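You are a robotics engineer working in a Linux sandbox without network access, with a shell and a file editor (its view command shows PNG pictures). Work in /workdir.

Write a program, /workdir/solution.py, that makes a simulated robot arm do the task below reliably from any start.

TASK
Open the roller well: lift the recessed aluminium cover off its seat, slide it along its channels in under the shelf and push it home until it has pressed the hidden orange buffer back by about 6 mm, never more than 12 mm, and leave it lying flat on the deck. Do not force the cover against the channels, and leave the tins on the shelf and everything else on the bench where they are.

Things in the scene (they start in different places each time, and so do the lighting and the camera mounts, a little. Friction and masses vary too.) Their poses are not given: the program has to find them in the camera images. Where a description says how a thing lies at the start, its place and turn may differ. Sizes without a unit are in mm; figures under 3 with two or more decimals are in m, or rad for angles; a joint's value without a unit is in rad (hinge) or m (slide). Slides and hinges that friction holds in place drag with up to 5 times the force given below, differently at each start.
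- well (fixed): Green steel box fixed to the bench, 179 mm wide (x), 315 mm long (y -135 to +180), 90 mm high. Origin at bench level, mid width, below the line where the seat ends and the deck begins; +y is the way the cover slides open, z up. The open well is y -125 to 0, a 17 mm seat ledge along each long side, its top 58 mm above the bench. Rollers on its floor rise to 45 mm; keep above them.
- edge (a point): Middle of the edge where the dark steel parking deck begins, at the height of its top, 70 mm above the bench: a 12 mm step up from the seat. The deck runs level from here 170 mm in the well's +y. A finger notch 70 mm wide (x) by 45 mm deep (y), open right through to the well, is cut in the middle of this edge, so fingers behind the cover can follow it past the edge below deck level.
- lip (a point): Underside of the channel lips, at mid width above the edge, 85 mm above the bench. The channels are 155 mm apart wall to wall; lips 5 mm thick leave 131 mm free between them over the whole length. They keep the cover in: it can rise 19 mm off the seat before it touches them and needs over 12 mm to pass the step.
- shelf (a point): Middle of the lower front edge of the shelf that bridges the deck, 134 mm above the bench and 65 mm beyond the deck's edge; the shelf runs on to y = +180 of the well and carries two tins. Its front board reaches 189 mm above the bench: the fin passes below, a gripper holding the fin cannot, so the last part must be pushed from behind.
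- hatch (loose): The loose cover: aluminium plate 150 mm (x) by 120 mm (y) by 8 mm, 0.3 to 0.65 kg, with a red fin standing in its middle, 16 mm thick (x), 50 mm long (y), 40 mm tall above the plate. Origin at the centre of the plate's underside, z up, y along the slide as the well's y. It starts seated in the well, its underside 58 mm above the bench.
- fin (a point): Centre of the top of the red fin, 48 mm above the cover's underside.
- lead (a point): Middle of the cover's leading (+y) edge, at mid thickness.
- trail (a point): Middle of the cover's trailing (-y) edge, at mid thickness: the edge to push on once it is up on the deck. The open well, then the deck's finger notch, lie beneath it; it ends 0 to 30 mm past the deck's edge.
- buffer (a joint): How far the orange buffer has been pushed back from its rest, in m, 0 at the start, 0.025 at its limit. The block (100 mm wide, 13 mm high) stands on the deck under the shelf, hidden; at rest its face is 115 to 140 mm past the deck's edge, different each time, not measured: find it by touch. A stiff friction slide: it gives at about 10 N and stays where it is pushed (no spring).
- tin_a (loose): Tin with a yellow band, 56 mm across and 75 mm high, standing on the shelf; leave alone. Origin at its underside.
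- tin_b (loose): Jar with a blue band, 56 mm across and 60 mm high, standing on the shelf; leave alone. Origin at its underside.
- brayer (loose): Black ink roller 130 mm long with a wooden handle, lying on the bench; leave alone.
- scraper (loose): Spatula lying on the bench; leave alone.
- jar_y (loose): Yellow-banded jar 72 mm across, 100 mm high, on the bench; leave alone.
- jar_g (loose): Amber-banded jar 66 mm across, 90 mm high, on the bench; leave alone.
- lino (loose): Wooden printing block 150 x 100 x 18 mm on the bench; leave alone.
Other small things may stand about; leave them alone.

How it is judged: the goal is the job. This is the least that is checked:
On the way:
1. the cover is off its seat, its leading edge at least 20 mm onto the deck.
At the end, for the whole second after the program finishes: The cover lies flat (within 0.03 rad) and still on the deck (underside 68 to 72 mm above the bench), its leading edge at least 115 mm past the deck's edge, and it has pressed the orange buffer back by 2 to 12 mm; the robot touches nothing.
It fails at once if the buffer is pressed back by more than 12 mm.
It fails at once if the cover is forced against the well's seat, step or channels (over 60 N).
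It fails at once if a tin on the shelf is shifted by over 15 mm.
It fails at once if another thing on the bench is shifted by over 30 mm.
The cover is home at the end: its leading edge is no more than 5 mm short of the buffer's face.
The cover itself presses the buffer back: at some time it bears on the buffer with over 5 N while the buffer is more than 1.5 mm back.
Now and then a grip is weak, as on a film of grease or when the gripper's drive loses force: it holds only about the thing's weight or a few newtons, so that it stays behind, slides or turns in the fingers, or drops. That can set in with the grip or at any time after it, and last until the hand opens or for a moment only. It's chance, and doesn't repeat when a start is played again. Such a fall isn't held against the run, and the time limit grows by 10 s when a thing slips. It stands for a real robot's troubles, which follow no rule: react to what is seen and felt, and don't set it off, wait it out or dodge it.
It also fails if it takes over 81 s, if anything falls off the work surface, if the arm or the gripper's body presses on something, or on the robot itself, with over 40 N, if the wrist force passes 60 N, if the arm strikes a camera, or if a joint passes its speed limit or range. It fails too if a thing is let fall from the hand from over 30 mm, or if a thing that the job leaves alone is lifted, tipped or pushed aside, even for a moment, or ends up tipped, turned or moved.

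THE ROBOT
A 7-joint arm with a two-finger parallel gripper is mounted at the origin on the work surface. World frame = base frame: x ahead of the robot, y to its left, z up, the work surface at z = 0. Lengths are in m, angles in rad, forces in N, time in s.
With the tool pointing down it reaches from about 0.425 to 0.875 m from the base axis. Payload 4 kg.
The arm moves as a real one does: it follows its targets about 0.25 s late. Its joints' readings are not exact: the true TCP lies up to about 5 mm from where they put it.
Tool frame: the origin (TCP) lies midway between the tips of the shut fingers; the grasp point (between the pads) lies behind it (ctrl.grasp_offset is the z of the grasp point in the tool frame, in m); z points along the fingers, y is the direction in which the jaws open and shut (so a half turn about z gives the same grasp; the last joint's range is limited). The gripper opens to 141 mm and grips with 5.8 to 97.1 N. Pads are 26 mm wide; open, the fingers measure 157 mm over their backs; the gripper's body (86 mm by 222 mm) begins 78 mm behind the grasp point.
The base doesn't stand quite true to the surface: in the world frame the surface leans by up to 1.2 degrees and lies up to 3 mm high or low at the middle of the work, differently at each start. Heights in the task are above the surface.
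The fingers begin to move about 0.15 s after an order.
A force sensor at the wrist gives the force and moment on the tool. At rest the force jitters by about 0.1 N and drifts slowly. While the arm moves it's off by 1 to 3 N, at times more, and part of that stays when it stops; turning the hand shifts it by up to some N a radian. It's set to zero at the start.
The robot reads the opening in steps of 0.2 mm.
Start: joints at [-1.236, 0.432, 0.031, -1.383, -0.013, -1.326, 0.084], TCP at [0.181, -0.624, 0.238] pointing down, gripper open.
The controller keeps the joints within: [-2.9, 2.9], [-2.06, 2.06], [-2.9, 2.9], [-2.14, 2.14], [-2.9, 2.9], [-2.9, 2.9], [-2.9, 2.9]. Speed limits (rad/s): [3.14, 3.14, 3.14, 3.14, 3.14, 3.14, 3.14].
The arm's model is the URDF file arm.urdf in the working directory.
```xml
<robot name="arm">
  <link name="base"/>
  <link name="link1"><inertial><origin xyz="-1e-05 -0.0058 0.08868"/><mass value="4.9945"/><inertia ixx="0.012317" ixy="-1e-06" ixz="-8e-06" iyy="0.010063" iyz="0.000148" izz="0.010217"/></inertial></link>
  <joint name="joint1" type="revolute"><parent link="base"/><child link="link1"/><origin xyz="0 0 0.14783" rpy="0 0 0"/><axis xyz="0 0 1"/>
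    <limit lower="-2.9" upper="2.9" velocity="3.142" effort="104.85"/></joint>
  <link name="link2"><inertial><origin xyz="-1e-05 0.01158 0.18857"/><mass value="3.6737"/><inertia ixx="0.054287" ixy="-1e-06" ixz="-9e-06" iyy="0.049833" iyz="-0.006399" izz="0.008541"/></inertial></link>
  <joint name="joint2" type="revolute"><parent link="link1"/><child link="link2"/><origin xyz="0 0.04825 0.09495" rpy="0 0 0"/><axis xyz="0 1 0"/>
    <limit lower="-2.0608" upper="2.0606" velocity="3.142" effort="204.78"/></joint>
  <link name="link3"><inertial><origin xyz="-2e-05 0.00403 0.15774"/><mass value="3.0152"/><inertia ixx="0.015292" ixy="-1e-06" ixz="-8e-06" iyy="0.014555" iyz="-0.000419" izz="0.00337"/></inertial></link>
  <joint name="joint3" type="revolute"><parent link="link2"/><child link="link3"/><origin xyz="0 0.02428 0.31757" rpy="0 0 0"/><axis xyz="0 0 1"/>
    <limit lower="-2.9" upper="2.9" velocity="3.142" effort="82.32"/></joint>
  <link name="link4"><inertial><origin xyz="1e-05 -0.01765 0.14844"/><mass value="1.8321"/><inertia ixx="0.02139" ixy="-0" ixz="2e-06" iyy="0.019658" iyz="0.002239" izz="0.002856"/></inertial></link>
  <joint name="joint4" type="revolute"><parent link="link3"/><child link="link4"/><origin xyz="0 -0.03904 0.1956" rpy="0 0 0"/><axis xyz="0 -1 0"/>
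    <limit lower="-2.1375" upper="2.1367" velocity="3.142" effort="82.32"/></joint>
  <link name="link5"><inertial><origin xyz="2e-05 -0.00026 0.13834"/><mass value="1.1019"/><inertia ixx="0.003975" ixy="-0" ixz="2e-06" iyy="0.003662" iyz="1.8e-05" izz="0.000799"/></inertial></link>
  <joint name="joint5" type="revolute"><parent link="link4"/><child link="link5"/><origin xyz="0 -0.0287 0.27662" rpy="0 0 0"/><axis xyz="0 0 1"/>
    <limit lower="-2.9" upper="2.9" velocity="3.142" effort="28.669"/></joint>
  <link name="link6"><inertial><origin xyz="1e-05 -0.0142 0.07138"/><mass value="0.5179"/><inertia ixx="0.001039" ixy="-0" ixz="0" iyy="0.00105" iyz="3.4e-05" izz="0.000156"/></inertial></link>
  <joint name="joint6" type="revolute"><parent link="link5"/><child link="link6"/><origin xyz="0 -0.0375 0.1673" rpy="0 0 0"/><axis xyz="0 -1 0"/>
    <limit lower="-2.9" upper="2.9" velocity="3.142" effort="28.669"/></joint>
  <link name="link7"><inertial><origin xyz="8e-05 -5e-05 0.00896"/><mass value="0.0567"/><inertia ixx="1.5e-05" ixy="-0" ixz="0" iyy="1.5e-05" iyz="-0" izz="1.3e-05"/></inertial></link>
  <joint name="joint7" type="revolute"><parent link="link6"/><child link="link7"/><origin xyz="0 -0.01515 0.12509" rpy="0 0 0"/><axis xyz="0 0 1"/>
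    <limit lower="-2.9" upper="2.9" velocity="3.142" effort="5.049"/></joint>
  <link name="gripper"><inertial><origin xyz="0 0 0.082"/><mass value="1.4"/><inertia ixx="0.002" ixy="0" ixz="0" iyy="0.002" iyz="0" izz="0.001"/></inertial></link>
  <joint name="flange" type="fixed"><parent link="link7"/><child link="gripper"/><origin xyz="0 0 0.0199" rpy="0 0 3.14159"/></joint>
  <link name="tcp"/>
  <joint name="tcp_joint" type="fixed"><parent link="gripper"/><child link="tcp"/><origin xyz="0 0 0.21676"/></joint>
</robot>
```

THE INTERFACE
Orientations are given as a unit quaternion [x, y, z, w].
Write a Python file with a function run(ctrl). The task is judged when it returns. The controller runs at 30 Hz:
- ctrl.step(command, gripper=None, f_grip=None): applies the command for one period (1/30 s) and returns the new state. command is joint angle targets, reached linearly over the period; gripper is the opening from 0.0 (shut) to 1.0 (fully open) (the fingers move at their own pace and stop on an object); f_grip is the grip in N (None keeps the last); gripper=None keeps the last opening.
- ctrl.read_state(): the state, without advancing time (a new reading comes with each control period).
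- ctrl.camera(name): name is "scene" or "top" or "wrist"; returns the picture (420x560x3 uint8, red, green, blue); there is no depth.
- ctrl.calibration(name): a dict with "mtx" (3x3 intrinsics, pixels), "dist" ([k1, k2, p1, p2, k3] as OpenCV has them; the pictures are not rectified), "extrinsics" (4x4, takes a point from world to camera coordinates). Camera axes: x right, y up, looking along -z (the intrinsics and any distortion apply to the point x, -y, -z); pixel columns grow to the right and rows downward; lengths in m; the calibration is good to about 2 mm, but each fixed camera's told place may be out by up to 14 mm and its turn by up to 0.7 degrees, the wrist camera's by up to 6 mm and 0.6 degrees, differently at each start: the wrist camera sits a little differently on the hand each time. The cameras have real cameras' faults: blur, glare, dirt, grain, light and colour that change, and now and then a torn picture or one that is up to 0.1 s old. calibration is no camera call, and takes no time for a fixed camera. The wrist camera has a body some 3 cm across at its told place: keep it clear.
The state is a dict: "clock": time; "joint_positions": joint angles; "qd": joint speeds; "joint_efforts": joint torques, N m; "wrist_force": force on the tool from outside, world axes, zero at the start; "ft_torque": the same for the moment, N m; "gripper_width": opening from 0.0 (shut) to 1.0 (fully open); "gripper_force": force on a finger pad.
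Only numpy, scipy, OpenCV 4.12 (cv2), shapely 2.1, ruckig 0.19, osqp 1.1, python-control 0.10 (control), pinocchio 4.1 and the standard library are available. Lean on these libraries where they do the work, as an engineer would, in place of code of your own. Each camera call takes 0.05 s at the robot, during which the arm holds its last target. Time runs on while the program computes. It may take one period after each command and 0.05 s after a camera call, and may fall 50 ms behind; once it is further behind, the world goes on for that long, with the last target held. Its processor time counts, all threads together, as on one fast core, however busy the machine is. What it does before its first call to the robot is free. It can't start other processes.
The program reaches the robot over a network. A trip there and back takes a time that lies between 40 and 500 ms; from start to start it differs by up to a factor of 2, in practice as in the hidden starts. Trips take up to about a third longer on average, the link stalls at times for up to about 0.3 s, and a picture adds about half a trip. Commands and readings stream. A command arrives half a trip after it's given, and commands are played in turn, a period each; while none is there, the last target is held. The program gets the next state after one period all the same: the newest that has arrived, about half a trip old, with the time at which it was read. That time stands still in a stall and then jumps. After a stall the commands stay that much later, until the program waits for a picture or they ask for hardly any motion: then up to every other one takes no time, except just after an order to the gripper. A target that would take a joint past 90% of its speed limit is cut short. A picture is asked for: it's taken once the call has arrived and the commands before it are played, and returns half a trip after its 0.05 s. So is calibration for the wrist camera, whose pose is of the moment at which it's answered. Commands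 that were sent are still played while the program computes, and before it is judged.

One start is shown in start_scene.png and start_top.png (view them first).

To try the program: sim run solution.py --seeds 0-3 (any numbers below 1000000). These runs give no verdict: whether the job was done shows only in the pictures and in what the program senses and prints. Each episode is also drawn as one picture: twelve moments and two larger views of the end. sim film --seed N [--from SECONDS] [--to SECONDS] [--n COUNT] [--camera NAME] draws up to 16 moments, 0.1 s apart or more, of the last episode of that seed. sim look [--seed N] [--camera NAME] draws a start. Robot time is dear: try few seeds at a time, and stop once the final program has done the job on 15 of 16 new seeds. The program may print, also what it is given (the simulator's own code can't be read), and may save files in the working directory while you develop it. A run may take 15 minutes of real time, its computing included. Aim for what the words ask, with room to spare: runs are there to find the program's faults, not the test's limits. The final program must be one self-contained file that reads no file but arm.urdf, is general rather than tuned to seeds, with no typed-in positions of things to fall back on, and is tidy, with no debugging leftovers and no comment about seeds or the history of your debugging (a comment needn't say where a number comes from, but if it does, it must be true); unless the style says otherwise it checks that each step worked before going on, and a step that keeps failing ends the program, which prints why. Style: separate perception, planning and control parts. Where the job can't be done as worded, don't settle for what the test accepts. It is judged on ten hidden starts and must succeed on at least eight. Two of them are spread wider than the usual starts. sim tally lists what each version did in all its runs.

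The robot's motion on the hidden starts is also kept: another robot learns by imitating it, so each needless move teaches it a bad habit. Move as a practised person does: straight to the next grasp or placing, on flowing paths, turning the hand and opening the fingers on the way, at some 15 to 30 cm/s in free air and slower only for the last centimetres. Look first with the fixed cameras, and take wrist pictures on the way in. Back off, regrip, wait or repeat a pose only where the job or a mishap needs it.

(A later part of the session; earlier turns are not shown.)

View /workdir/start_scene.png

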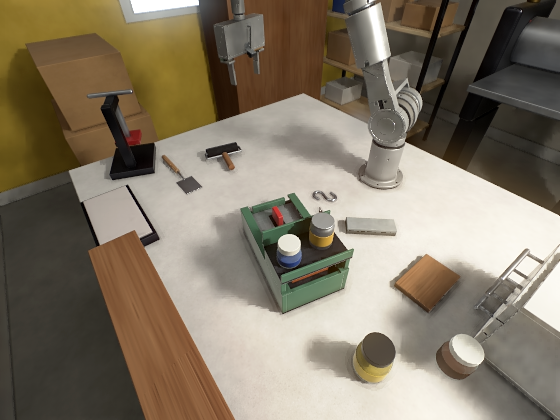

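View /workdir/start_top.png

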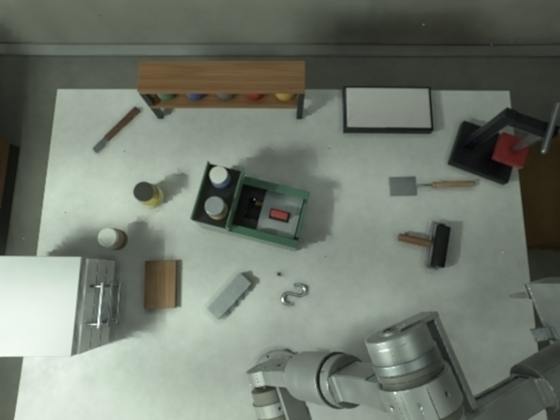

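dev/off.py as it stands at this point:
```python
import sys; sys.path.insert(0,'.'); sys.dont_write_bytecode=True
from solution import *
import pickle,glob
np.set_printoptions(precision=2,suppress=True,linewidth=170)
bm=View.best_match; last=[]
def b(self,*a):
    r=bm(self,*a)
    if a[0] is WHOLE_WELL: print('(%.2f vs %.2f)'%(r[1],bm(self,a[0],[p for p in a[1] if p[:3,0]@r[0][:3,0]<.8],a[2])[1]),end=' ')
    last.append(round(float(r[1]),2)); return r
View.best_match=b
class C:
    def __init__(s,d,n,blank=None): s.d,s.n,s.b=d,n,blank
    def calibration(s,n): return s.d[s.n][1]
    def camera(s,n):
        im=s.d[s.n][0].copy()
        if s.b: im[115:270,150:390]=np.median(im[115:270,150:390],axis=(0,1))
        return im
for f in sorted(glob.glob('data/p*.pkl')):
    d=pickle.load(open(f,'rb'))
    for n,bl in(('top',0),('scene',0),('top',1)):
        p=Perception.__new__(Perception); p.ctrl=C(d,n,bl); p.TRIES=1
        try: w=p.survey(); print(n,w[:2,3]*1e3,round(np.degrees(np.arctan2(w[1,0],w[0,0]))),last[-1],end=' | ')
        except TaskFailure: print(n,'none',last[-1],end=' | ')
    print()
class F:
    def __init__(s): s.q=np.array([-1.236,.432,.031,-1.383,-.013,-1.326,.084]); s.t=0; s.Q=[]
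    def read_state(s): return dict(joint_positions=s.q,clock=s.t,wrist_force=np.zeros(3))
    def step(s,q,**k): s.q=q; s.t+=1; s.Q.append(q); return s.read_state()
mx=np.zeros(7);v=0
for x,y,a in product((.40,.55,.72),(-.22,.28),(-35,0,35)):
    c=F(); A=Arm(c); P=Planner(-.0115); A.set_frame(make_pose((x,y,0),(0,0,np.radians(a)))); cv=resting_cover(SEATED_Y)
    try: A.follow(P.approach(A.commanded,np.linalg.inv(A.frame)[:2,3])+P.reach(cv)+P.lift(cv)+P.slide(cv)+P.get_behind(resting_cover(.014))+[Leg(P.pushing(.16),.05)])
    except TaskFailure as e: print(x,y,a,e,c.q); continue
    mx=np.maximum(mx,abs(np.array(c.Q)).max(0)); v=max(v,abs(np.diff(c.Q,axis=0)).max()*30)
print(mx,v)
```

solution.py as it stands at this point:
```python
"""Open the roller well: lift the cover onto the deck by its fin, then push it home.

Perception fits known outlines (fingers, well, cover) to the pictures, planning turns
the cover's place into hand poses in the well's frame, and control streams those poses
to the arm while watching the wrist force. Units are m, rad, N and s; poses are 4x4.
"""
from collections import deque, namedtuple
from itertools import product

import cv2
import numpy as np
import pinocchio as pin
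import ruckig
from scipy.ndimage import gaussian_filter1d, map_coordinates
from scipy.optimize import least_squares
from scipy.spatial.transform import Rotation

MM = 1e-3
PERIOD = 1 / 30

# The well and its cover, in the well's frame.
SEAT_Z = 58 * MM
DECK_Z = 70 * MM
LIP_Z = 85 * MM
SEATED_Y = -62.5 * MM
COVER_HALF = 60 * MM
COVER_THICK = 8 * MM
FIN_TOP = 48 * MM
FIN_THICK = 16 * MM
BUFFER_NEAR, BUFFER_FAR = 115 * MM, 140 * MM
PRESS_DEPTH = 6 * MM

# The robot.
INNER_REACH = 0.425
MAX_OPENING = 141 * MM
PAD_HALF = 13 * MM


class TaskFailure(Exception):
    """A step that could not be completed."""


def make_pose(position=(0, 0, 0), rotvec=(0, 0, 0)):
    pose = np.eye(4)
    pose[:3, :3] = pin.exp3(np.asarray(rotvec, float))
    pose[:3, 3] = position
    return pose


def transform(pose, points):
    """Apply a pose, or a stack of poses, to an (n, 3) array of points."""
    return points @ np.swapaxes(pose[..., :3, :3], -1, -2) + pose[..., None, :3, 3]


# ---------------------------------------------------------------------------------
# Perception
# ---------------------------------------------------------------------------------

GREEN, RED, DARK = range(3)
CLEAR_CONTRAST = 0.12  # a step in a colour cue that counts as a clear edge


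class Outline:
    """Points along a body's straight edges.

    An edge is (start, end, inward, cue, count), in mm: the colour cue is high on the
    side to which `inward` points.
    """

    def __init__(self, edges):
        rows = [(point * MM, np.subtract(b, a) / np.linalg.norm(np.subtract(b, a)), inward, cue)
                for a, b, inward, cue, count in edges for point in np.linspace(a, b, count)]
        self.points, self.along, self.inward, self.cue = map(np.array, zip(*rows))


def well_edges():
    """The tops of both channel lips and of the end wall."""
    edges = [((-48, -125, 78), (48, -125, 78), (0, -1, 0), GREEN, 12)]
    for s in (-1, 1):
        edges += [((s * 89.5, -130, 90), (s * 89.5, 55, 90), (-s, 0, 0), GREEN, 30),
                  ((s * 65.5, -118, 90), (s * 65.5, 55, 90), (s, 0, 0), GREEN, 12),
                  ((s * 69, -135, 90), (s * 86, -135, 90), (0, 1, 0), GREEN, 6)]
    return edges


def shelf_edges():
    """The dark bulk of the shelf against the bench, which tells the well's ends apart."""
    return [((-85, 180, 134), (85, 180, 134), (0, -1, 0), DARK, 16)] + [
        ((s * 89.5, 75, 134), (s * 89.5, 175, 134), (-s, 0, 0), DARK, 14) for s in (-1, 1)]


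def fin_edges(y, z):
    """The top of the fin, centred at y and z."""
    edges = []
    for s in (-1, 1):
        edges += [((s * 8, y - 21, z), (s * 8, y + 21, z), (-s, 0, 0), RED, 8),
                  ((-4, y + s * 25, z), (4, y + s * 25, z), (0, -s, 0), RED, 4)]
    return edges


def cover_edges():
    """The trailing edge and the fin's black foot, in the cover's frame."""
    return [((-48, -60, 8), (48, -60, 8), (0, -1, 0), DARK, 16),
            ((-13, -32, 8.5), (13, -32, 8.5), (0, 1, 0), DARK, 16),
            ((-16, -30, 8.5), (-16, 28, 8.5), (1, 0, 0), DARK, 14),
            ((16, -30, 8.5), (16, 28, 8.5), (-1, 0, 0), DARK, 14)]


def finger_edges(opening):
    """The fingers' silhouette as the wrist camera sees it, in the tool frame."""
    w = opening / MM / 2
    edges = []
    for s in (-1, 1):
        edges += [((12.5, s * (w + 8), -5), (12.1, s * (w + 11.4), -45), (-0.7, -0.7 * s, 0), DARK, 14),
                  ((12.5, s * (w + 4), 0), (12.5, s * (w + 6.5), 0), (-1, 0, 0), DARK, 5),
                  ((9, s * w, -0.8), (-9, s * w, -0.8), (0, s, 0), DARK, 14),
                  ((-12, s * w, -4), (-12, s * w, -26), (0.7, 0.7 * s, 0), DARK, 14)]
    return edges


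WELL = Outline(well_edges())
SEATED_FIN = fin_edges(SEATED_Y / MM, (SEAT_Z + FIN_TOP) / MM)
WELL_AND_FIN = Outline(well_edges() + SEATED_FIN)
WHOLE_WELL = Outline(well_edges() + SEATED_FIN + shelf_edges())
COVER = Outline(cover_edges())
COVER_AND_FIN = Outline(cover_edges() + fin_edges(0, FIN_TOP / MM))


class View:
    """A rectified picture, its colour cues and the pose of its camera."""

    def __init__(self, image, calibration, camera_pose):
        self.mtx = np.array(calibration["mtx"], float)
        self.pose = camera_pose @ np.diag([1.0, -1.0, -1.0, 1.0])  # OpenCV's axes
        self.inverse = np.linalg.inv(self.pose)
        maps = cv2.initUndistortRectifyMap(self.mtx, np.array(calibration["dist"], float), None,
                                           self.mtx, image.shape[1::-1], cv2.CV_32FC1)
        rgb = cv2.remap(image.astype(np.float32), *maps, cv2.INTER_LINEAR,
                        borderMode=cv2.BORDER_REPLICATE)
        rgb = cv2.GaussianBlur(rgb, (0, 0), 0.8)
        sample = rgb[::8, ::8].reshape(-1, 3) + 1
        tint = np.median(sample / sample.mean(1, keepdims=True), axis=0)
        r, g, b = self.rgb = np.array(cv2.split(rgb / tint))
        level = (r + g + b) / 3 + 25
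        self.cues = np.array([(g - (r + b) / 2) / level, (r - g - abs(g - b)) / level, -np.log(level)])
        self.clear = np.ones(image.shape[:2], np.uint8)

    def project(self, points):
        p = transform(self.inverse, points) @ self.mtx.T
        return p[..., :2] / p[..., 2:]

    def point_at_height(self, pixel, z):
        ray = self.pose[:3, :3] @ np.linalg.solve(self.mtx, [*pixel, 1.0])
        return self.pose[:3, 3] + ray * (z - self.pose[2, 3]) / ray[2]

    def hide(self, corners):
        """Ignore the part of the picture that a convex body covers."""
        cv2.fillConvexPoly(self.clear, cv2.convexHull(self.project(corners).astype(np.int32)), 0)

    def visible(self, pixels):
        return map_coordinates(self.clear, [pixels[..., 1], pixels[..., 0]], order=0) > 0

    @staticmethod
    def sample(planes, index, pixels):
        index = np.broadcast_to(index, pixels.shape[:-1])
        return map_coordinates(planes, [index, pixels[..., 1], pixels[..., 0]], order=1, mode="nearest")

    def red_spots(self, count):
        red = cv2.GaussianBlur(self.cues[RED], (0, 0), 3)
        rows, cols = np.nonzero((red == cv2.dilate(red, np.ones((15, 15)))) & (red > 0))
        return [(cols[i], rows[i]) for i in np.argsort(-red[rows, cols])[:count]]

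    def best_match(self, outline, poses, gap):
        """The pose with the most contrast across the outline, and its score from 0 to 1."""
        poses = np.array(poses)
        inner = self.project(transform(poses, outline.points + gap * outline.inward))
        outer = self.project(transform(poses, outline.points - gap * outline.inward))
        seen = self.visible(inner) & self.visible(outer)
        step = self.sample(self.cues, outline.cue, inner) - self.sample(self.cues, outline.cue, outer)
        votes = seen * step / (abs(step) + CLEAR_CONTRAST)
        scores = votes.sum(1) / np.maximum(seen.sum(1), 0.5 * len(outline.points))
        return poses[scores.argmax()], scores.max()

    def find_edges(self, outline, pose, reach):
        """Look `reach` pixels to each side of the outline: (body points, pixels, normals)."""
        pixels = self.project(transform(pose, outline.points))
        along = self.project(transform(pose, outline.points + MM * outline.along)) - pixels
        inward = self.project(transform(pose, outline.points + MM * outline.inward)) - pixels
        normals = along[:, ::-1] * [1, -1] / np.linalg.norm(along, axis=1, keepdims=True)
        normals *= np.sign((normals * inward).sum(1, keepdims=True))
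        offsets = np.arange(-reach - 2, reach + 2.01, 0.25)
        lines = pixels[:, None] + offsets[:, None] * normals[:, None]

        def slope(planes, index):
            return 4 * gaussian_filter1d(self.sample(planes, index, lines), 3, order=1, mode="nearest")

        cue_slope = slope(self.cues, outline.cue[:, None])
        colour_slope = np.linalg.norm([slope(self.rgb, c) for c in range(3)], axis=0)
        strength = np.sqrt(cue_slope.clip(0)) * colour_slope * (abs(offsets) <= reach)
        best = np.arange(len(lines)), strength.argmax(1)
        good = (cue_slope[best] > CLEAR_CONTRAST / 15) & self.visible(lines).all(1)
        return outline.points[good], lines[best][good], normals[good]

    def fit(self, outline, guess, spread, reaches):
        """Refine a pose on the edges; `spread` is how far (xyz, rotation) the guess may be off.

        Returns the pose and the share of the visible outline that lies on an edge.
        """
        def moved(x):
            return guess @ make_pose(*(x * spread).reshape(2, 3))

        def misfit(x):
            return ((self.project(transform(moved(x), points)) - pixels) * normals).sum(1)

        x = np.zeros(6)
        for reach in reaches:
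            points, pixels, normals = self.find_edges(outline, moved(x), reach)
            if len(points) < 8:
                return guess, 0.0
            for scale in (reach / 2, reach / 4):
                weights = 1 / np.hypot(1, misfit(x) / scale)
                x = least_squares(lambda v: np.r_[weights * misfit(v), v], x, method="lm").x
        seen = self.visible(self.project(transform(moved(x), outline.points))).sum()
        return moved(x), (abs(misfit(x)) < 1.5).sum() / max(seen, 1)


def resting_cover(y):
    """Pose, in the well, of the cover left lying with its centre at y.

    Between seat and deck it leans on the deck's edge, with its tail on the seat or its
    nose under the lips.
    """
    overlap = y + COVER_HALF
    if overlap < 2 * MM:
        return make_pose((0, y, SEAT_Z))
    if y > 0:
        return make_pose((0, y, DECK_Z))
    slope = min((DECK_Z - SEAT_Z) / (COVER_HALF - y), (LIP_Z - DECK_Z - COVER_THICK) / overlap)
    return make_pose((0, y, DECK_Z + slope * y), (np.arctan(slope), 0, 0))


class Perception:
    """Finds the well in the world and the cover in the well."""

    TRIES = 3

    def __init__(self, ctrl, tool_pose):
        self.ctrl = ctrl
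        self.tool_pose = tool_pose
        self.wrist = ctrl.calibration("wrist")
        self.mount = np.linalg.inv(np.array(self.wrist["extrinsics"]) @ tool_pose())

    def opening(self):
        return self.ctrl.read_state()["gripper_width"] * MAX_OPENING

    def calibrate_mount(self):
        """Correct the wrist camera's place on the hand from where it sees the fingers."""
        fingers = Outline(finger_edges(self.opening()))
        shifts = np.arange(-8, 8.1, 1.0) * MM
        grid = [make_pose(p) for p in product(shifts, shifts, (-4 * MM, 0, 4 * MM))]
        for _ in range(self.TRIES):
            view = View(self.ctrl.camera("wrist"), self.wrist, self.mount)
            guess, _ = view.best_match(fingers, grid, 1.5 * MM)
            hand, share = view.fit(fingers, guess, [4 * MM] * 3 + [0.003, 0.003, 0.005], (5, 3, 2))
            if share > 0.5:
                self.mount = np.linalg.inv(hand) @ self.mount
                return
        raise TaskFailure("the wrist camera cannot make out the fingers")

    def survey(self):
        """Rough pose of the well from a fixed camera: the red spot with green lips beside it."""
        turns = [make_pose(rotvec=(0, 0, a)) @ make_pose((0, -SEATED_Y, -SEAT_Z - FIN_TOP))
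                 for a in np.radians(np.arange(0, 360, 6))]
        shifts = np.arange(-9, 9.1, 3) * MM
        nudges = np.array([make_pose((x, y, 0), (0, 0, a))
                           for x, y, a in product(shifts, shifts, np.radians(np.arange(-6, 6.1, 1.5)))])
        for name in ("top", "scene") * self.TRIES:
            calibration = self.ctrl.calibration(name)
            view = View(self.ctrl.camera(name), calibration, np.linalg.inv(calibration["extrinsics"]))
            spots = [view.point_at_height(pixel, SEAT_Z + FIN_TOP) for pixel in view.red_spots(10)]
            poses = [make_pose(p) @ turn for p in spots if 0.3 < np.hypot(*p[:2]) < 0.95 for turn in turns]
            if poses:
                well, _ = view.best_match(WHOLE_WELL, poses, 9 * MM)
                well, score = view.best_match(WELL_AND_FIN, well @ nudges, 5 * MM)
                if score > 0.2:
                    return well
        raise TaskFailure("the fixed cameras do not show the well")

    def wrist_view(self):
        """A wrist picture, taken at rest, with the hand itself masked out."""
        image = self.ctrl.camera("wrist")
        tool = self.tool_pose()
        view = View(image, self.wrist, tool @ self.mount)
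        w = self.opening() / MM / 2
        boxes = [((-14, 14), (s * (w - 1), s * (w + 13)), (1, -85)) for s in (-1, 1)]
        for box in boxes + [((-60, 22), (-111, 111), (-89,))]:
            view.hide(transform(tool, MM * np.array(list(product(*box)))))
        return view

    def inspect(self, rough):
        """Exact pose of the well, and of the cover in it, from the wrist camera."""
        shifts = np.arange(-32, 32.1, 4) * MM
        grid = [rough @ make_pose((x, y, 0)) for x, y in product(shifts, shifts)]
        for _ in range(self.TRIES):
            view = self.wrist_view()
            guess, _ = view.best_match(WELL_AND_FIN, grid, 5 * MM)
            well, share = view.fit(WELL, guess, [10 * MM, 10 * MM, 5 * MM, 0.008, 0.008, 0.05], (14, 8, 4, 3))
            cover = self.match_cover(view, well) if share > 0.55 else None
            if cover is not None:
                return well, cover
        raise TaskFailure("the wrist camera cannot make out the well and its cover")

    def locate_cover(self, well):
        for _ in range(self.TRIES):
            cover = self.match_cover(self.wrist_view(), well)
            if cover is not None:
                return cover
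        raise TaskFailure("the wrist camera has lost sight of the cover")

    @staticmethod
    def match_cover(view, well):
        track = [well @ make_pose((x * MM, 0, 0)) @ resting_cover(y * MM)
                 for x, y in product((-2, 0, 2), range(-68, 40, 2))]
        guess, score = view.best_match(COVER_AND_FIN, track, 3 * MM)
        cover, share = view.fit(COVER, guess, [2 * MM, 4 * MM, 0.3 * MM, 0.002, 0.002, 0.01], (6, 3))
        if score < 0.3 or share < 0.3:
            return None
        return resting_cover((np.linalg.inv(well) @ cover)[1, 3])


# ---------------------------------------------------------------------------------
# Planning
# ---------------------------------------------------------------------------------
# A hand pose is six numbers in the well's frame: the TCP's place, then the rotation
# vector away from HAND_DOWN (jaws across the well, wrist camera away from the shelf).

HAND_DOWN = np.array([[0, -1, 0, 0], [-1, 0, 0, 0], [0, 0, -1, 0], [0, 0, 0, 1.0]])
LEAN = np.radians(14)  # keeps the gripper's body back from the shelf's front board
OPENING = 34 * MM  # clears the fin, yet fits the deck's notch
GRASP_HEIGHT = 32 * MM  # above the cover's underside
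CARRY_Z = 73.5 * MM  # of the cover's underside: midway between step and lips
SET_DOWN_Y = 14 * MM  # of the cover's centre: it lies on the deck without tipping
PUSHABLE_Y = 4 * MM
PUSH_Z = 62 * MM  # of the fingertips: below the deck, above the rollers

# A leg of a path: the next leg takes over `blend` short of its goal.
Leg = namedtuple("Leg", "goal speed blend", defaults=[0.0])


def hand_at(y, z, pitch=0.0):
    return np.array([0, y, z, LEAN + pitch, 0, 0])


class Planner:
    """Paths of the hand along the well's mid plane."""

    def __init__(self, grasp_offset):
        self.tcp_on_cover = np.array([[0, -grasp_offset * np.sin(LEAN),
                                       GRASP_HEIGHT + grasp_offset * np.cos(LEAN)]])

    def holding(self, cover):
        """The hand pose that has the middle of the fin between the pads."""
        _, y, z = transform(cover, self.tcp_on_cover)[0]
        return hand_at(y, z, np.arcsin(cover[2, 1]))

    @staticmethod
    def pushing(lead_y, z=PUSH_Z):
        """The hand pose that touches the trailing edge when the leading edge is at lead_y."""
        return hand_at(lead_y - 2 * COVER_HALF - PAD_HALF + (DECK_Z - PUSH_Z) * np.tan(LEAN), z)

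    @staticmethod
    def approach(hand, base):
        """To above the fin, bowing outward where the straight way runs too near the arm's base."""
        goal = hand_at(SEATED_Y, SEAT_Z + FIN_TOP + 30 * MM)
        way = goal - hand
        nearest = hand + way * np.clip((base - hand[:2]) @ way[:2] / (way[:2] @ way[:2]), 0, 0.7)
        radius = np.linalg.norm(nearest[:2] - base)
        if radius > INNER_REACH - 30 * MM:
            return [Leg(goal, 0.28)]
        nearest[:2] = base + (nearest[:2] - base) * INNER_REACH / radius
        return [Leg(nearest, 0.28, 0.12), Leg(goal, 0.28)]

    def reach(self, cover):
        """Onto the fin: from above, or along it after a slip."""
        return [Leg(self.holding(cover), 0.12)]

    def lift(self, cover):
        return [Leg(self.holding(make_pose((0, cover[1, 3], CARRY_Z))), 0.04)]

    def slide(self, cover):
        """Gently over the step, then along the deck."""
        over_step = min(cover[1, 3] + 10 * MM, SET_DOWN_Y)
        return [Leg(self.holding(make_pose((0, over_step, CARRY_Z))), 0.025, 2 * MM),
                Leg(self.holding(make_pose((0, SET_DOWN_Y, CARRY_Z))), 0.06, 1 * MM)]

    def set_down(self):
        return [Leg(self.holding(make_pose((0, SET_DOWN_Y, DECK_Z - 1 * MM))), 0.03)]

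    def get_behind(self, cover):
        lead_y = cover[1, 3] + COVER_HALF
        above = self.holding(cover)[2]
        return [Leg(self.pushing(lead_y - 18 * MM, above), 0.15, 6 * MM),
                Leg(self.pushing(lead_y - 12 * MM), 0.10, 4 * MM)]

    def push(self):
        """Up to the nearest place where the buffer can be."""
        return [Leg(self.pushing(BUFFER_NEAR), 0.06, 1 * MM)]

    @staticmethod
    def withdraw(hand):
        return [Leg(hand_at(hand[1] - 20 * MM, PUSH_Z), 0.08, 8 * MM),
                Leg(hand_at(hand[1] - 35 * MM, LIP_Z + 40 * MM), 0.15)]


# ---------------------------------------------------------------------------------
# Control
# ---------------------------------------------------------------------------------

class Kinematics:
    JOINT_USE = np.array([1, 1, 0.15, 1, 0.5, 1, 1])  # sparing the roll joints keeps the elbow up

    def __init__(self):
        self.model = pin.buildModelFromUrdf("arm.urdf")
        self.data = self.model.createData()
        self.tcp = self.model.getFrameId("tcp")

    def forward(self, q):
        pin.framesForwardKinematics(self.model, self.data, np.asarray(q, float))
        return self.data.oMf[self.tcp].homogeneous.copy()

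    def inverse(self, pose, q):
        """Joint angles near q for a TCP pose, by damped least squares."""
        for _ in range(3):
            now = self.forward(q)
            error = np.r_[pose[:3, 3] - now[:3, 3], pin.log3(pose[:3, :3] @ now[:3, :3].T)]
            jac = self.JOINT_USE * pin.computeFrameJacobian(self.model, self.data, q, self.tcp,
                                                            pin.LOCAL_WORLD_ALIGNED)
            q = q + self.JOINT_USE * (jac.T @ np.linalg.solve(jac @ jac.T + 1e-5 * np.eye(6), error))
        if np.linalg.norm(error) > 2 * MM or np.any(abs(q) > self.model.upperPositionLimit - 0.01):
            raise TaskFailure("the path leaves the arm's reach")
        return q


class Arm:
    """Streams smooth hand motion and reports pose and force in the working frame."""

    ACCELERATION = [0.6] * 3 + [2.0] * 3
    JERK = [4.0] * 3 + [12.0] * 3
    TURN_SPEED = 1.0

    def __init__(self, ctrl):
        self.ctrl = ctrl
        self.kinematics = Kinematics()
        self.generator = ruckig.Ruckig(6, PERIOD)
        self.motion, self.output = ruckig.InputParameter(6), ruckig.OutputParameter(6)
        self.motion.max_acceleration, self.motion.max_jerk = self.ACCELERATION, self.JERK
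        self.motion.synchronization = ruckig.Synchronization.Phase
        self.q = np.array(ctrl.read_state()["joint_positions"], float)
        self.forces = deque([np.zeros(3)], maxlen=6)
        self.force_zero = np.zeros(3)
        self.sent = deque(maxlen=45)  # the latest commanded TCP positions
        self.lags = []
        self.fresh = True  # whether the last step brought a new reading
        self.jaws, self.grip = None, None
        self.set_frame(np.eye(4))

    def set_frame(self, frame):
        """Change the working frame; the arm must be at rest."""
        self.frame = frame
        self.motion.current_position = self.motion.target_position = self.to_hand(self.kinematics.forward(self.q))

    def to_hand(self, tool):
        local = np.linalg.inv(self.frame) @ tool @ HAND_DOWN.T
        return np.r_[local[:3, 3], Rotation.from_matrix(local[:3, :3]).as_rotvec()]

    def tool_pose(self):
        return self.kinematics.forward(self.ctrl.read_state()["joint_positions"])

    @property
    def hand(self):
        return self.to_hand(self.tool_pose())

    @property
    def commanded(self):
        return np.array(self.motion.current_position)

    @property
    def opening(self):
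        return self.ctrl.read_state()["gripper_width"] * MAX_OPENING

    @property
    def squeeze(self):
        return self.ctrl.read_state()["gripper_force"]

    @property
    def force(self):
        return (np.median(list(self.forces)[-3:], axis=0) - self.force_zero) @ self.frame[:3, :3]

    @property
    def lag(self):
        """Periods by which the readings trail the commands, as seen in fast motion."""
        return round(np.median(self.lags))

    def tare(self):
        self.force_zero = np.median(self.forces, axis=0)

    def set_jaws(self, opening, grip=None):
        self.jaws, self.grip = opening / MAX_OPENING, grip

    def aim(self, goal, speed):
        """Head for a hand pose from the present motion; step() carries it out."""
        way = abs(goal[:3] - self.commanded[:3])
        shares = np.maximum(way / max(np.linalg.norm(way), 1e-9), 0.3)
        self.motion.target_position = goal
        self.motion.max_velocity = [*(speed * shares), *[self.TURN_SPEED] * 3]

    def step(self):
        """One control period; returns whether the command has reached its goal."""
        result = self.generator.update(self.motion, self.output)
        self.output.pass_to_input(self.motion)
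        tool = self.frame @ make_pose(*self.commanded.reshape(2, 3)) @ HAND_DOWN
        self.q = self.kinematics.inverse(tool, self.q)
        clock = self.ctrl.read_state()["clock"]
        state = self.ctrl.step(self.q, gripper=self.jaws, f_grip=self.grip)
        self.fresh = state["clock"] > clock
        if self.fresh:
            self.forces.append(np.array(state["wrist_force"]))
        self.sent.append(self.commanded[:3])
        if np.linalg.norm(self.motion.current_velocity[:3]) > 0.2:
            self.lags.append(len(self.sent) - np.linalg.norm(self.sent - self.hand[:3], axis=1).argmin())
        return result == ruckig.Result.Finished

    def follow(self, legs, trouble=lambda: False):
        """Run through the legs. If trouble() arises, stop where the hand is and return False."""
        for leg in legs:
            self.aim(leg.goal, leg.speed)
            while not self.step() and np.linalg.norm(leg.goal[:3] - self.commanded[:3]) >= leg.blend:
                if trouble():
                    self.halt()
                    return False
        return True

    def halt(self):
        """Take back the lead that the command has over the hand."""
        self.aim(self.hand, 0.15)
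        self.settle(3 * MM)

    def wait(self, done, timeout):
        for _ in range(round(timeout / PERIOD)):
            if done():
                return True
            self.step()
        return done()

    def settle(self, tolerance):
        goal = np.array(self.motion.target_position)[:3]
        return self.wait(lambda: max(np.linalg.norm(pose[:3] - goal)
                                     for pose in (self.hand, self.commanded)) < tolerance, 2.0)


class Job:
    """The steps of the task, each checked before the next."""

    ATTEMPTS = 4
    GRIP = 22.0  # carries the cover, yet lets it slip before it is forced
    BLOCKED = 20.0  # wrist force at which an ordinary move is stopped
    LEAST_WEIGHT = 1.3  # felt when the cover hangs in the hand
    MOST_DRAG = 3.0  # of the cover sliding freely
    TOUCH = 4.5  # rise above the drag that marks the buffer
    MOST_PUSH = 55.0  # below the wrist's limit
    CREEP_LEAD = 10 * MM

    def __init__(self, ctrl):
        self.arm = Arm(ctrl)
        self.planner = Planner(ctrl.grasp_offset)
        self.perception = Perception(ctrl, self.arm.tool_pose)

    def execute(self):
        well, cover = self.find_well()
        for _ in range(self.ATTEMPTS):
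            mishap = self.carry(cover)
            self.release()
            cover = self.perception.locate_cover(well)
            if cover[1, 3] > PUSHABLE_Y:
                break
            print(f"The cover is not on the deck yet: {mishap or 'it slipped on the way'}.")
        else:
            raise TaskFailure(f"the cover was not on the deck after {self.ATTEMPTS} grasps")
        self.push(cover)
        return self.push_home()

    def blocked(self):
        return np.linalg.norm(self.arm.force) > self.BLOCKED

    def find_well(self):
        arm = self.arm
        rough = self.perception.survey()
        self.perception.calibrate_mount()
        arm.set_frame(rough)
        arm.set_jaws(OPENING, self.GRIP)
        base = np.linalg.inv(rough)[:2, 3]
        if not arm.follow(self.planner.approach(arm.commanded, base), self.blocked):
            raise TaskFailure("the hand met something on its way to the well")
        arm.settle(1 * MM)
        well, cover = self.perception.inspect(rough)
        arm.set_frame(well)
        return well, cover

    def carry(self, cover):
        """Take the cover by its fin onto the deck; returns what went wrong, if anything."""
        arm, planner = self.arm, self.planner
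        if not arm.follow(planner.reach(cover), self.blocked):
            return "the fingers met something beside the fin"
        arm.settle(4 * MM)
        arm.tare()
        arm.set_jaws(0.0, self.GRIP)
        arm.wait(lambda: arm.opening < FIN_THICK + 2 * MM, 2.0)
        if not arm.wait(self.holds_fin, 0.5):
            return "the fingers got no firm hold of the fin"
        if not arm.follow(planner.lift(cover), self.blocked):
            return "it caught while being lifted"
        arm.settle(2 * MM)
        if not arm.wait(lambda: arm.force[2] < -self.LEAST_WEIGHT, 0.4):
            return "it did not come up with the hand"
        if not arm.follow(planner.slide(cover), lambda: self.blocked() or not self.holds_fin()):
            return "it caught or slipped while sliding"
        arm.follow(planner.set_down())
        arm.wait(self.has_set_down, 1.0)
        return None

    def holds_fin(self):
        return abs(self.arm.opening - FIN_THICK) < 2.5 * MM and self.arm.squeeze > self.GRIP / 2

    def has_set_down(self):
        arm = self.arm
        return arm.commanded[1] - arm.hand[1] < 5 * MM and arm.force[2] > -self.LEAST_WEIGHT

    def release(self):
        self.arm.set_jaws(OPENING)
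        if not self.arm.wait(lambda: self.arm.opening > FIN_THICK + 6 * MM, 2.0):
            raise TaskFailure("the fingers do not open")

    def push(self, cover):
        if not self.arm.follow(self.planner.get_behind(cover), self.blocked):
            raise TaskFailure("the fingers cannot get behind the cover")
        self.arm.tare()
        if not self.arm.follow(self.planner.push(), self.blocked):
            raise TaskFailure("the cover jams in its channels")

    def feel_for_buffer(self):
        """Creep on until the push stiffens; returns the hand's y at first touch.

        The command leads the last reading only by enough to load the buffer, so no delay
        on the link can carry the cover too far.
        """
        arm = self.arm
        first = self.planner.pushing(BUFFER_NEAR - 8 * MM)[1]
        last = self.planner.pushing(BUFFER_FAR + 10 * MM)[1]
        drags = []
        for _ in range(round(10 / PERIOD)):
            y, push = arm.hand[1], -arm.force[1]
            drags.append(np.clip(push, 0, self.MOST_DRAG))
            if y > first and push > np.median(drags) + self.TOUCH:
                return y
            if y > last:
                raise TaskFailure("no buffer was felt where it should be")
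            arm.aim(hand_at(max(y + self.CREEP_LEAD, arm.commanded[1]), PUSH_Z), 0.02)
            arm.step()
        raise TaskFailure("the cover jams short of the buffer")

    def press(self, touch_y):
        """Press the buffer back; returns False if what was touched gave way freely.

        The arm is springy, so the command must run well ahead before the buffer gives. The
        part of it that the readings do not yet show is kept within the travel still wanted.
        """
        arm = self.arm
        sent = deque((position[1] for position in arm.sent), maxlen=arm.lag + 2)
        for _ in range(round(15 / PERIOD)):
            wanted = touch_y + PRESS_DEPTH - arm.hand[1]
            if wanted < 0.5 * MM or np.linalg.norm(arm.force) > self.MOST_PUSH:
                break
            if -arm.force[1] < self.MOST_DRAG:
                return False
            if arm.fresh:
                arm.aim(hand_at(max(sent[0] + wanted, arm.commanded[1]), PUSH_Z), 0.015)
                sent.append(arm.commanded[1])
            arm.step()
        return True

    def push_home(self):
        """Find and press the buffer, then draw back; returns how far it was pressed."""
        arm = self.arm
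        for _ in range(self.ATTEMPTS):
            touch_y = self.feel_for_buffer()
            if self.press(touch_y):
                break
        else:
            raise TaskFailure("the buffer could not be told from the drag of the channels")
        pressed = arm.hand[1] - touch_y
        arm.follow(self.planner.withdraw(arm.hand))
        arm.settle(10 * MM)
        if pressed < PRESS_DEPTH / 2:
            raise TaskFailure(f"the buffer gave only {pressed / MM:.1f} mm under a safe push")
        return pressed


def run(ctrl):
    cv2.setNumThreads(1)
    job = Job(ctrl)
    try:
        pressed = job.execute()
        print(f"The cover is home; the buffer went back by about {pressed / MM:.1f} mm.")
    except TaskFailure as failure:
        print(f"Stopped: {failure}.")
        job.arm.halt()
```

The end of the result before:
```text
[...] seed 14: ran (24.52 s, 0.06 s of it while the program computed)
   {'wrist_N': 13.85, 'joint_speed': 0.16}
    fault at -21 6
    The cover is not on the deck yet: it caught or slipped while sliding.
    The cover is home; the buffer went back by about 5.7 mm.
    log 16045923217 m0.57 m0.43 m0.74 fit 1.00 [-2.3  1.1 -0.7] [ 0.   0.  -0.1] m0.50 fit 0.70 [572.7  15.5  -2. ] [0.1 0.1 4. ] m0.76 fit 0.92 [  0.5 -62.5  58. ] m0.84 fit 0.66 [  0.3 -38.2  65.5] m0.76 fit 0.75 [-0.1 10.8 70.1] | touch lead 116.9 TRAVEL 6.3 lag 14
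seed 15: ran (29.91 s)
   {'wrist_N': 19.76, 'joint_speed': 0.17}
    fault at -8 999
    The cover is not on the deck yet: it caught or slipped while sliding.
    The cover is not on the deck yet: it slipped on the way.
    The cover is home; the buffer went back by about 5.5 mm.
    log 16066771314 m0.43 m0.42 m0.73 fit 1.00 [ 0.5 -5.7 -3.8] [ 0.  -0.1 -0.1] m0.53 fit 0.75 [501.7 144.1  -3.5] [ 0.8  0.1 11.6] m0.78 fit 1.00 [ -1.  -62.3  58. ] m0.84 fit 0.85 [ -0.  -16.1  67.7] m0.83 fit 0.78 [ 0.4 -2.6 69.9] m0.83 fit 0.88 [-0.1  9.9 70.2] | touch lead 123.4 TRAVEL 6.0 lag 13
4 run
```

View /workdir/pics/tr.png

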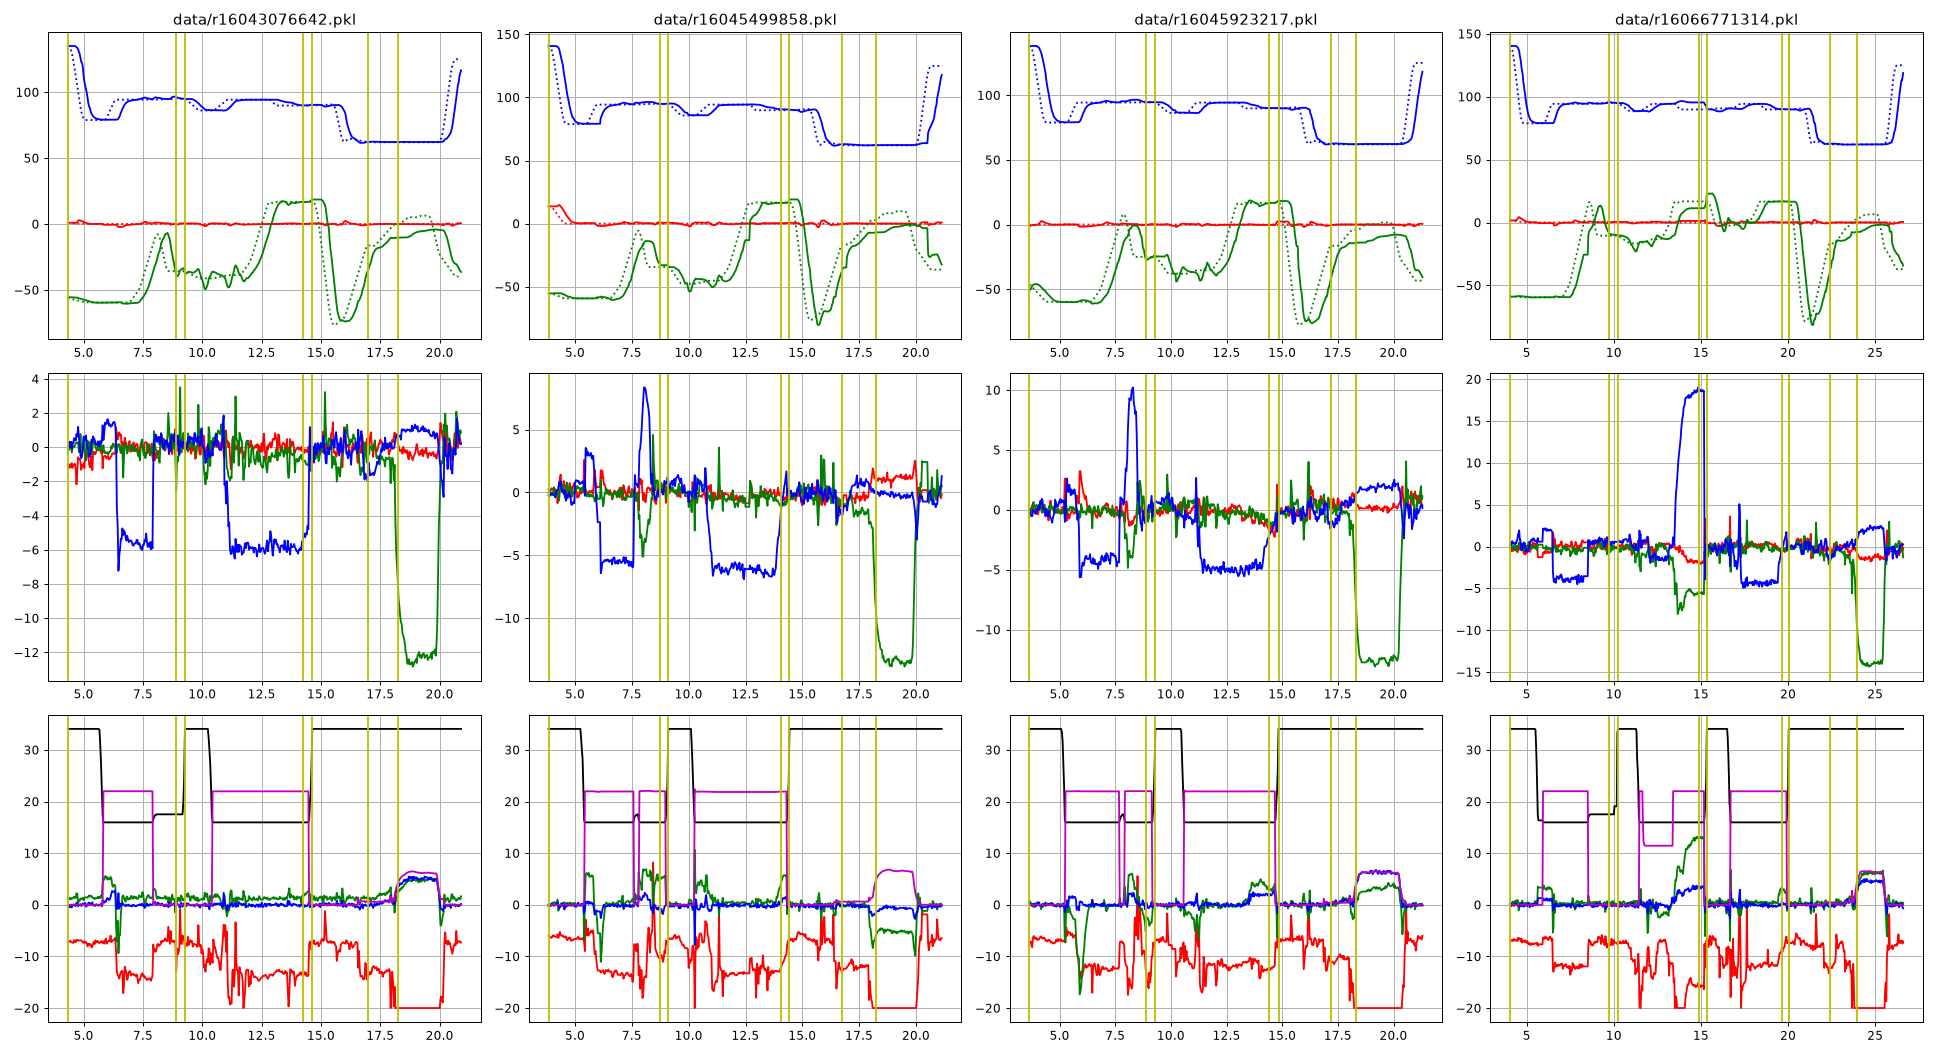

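```bash
cd /workdir; python3 - <<'E'
s=open('solution.py').read()
def rep(a,b):
    global s
    assert a in s,a
    s=s.replace(a,b)
rep("self.arm.squeeze > self.GRIP / 2","self.arm.squeeze > 0.75 * self.GRIP")
rep('''            if poses:
                well, _ = view.best_match(WHOLE_WELL, poses, 9 * MM)
                well, score = view.best_match(WELL_AND_FIN, well @ nudges, 5 * MM)
                if score > 0.2:
                    return well
''','''            if not poses:
                continue
            well, best = view.best_match(WHOLE_WELL, poses, 9 * MM)
            turned_round = [pose for pose in poses if pose[:3, 1] @ well[:3, 1] < 0]
            _, rival = view.best_match(WHOLE_WELL, turned_round, 9 * MM)
            well, score = view.best_match(WELL_AND_FIN, well @ nudges, 5 * MM)
            if score > 0.2 and best > 1.15 * rival:
                return well
''')
rep("INNER_REACH = 0.425","INNER_REACH = 0.44  # from the base axis, with a margin")
rep("INNER_REACH - 30 * MM","INNER_REACH - 40 * MM")
open('solution.py','w').write(s)
E
sed -i 's/product((.40,.55,.72),(-.22,.28),(-35,0,35))/product((.41,.43,.45,.72),(-.22,0,.12,.25),(-25,0,25))/' dev/off.py; python3 dev/off.py | sed 's/([^)]*) //g'
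```

```text
top [492.83  48.56] 0 0.45 | scene [532.31  46.68] -8 0.3 | top none 0.03 | 
top [631.17 105.42] 3 0.45 | scene [616.25 122.42] 4 0.47 | top none 0.09 | 
top [ 631.96 -116.89] 12 0.41 | scene [637.03 -99.98] 12 0.5 | top none 0.1 | 
top [493.8   41.18] 4 0.34 | scene [473.03  37.31] 4 0.5 | top none 0.12 | 
top [641.43 162.88] -2 0.37 | scene [647.01 161.51] 2 0.57 | top none 0.07 | 
top [527.08 -33.99] -4 0.42 | scene [521.04 -20.12] -4 0.47 | top none 0.12 | 
top [479.87  95.71] 0 0.46 | scene [490.17 100.91] 0 0.52 | top none 0.12 | 
top [ 475.57 -108.49] -11 0.44 | scene none 0.37 | top none 0.11 | 
0.41 0 -25 the path leaves the arm's reach [-0.33  0.03  0.04 -2.12  0.27 -0.97  1.52]
0.41 0 0 the path leaves the arm's reach [-0.21  0.23  0.05 -2.13  0.31 -0.85  1.19]
0.41 0.12 -25 the path leaves the arm's reach [-0.24  0.01  0.04 -2.12  0.23 -0.99  1.56]
0.41 0.12 0 the path leaves the arm's reach [-0.    0.15  0.05 -2.13  0.31 -0.88  1.42]
0.41 0.25 -25 the path leaves the arm's reach [-0.07 -0.01  0.05 -2.12  0.21 -0.97  1.7 ]
0.41 0.25 0 the path leaves the arm's reach [ 0.27  0.19  0.06 -2.13  0.32 -0.77  1.67]
0.43 0 -25 the path leaves the arm's reach [-0.28  0.06  0.04 -2.13  0.3  -0.93  1.6 ]
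0.43 0.12 -25 the path leaves the arm's reach [-0.09  0.02  0.05 -2.13  0.25 -0.93  1.74]
0.43 0.25 -25 the path leaves the arm's reach [ 0.29  0.04  0.06 -2.13  0.22 -0.83  2.17]
0.45 0 -25 the path leaves the arm's reach [-0.26  0.15  0.04 -2.12  0.31 -0.84  1.58]
0.45 0.12 -25 the path leaves the arm's reach [ 0.03  0.05  0.05 -2.13  0.27 -0.86  1.91]
0.45 0.25 -25 the path leaves the arm's reach [ 0.35  0.1   0.06 -2.12  0.23 -0.74  2.26]
[1.24 1.   0.06 2.12 0.33 1.64 2.26] 0.7515496187805215
```

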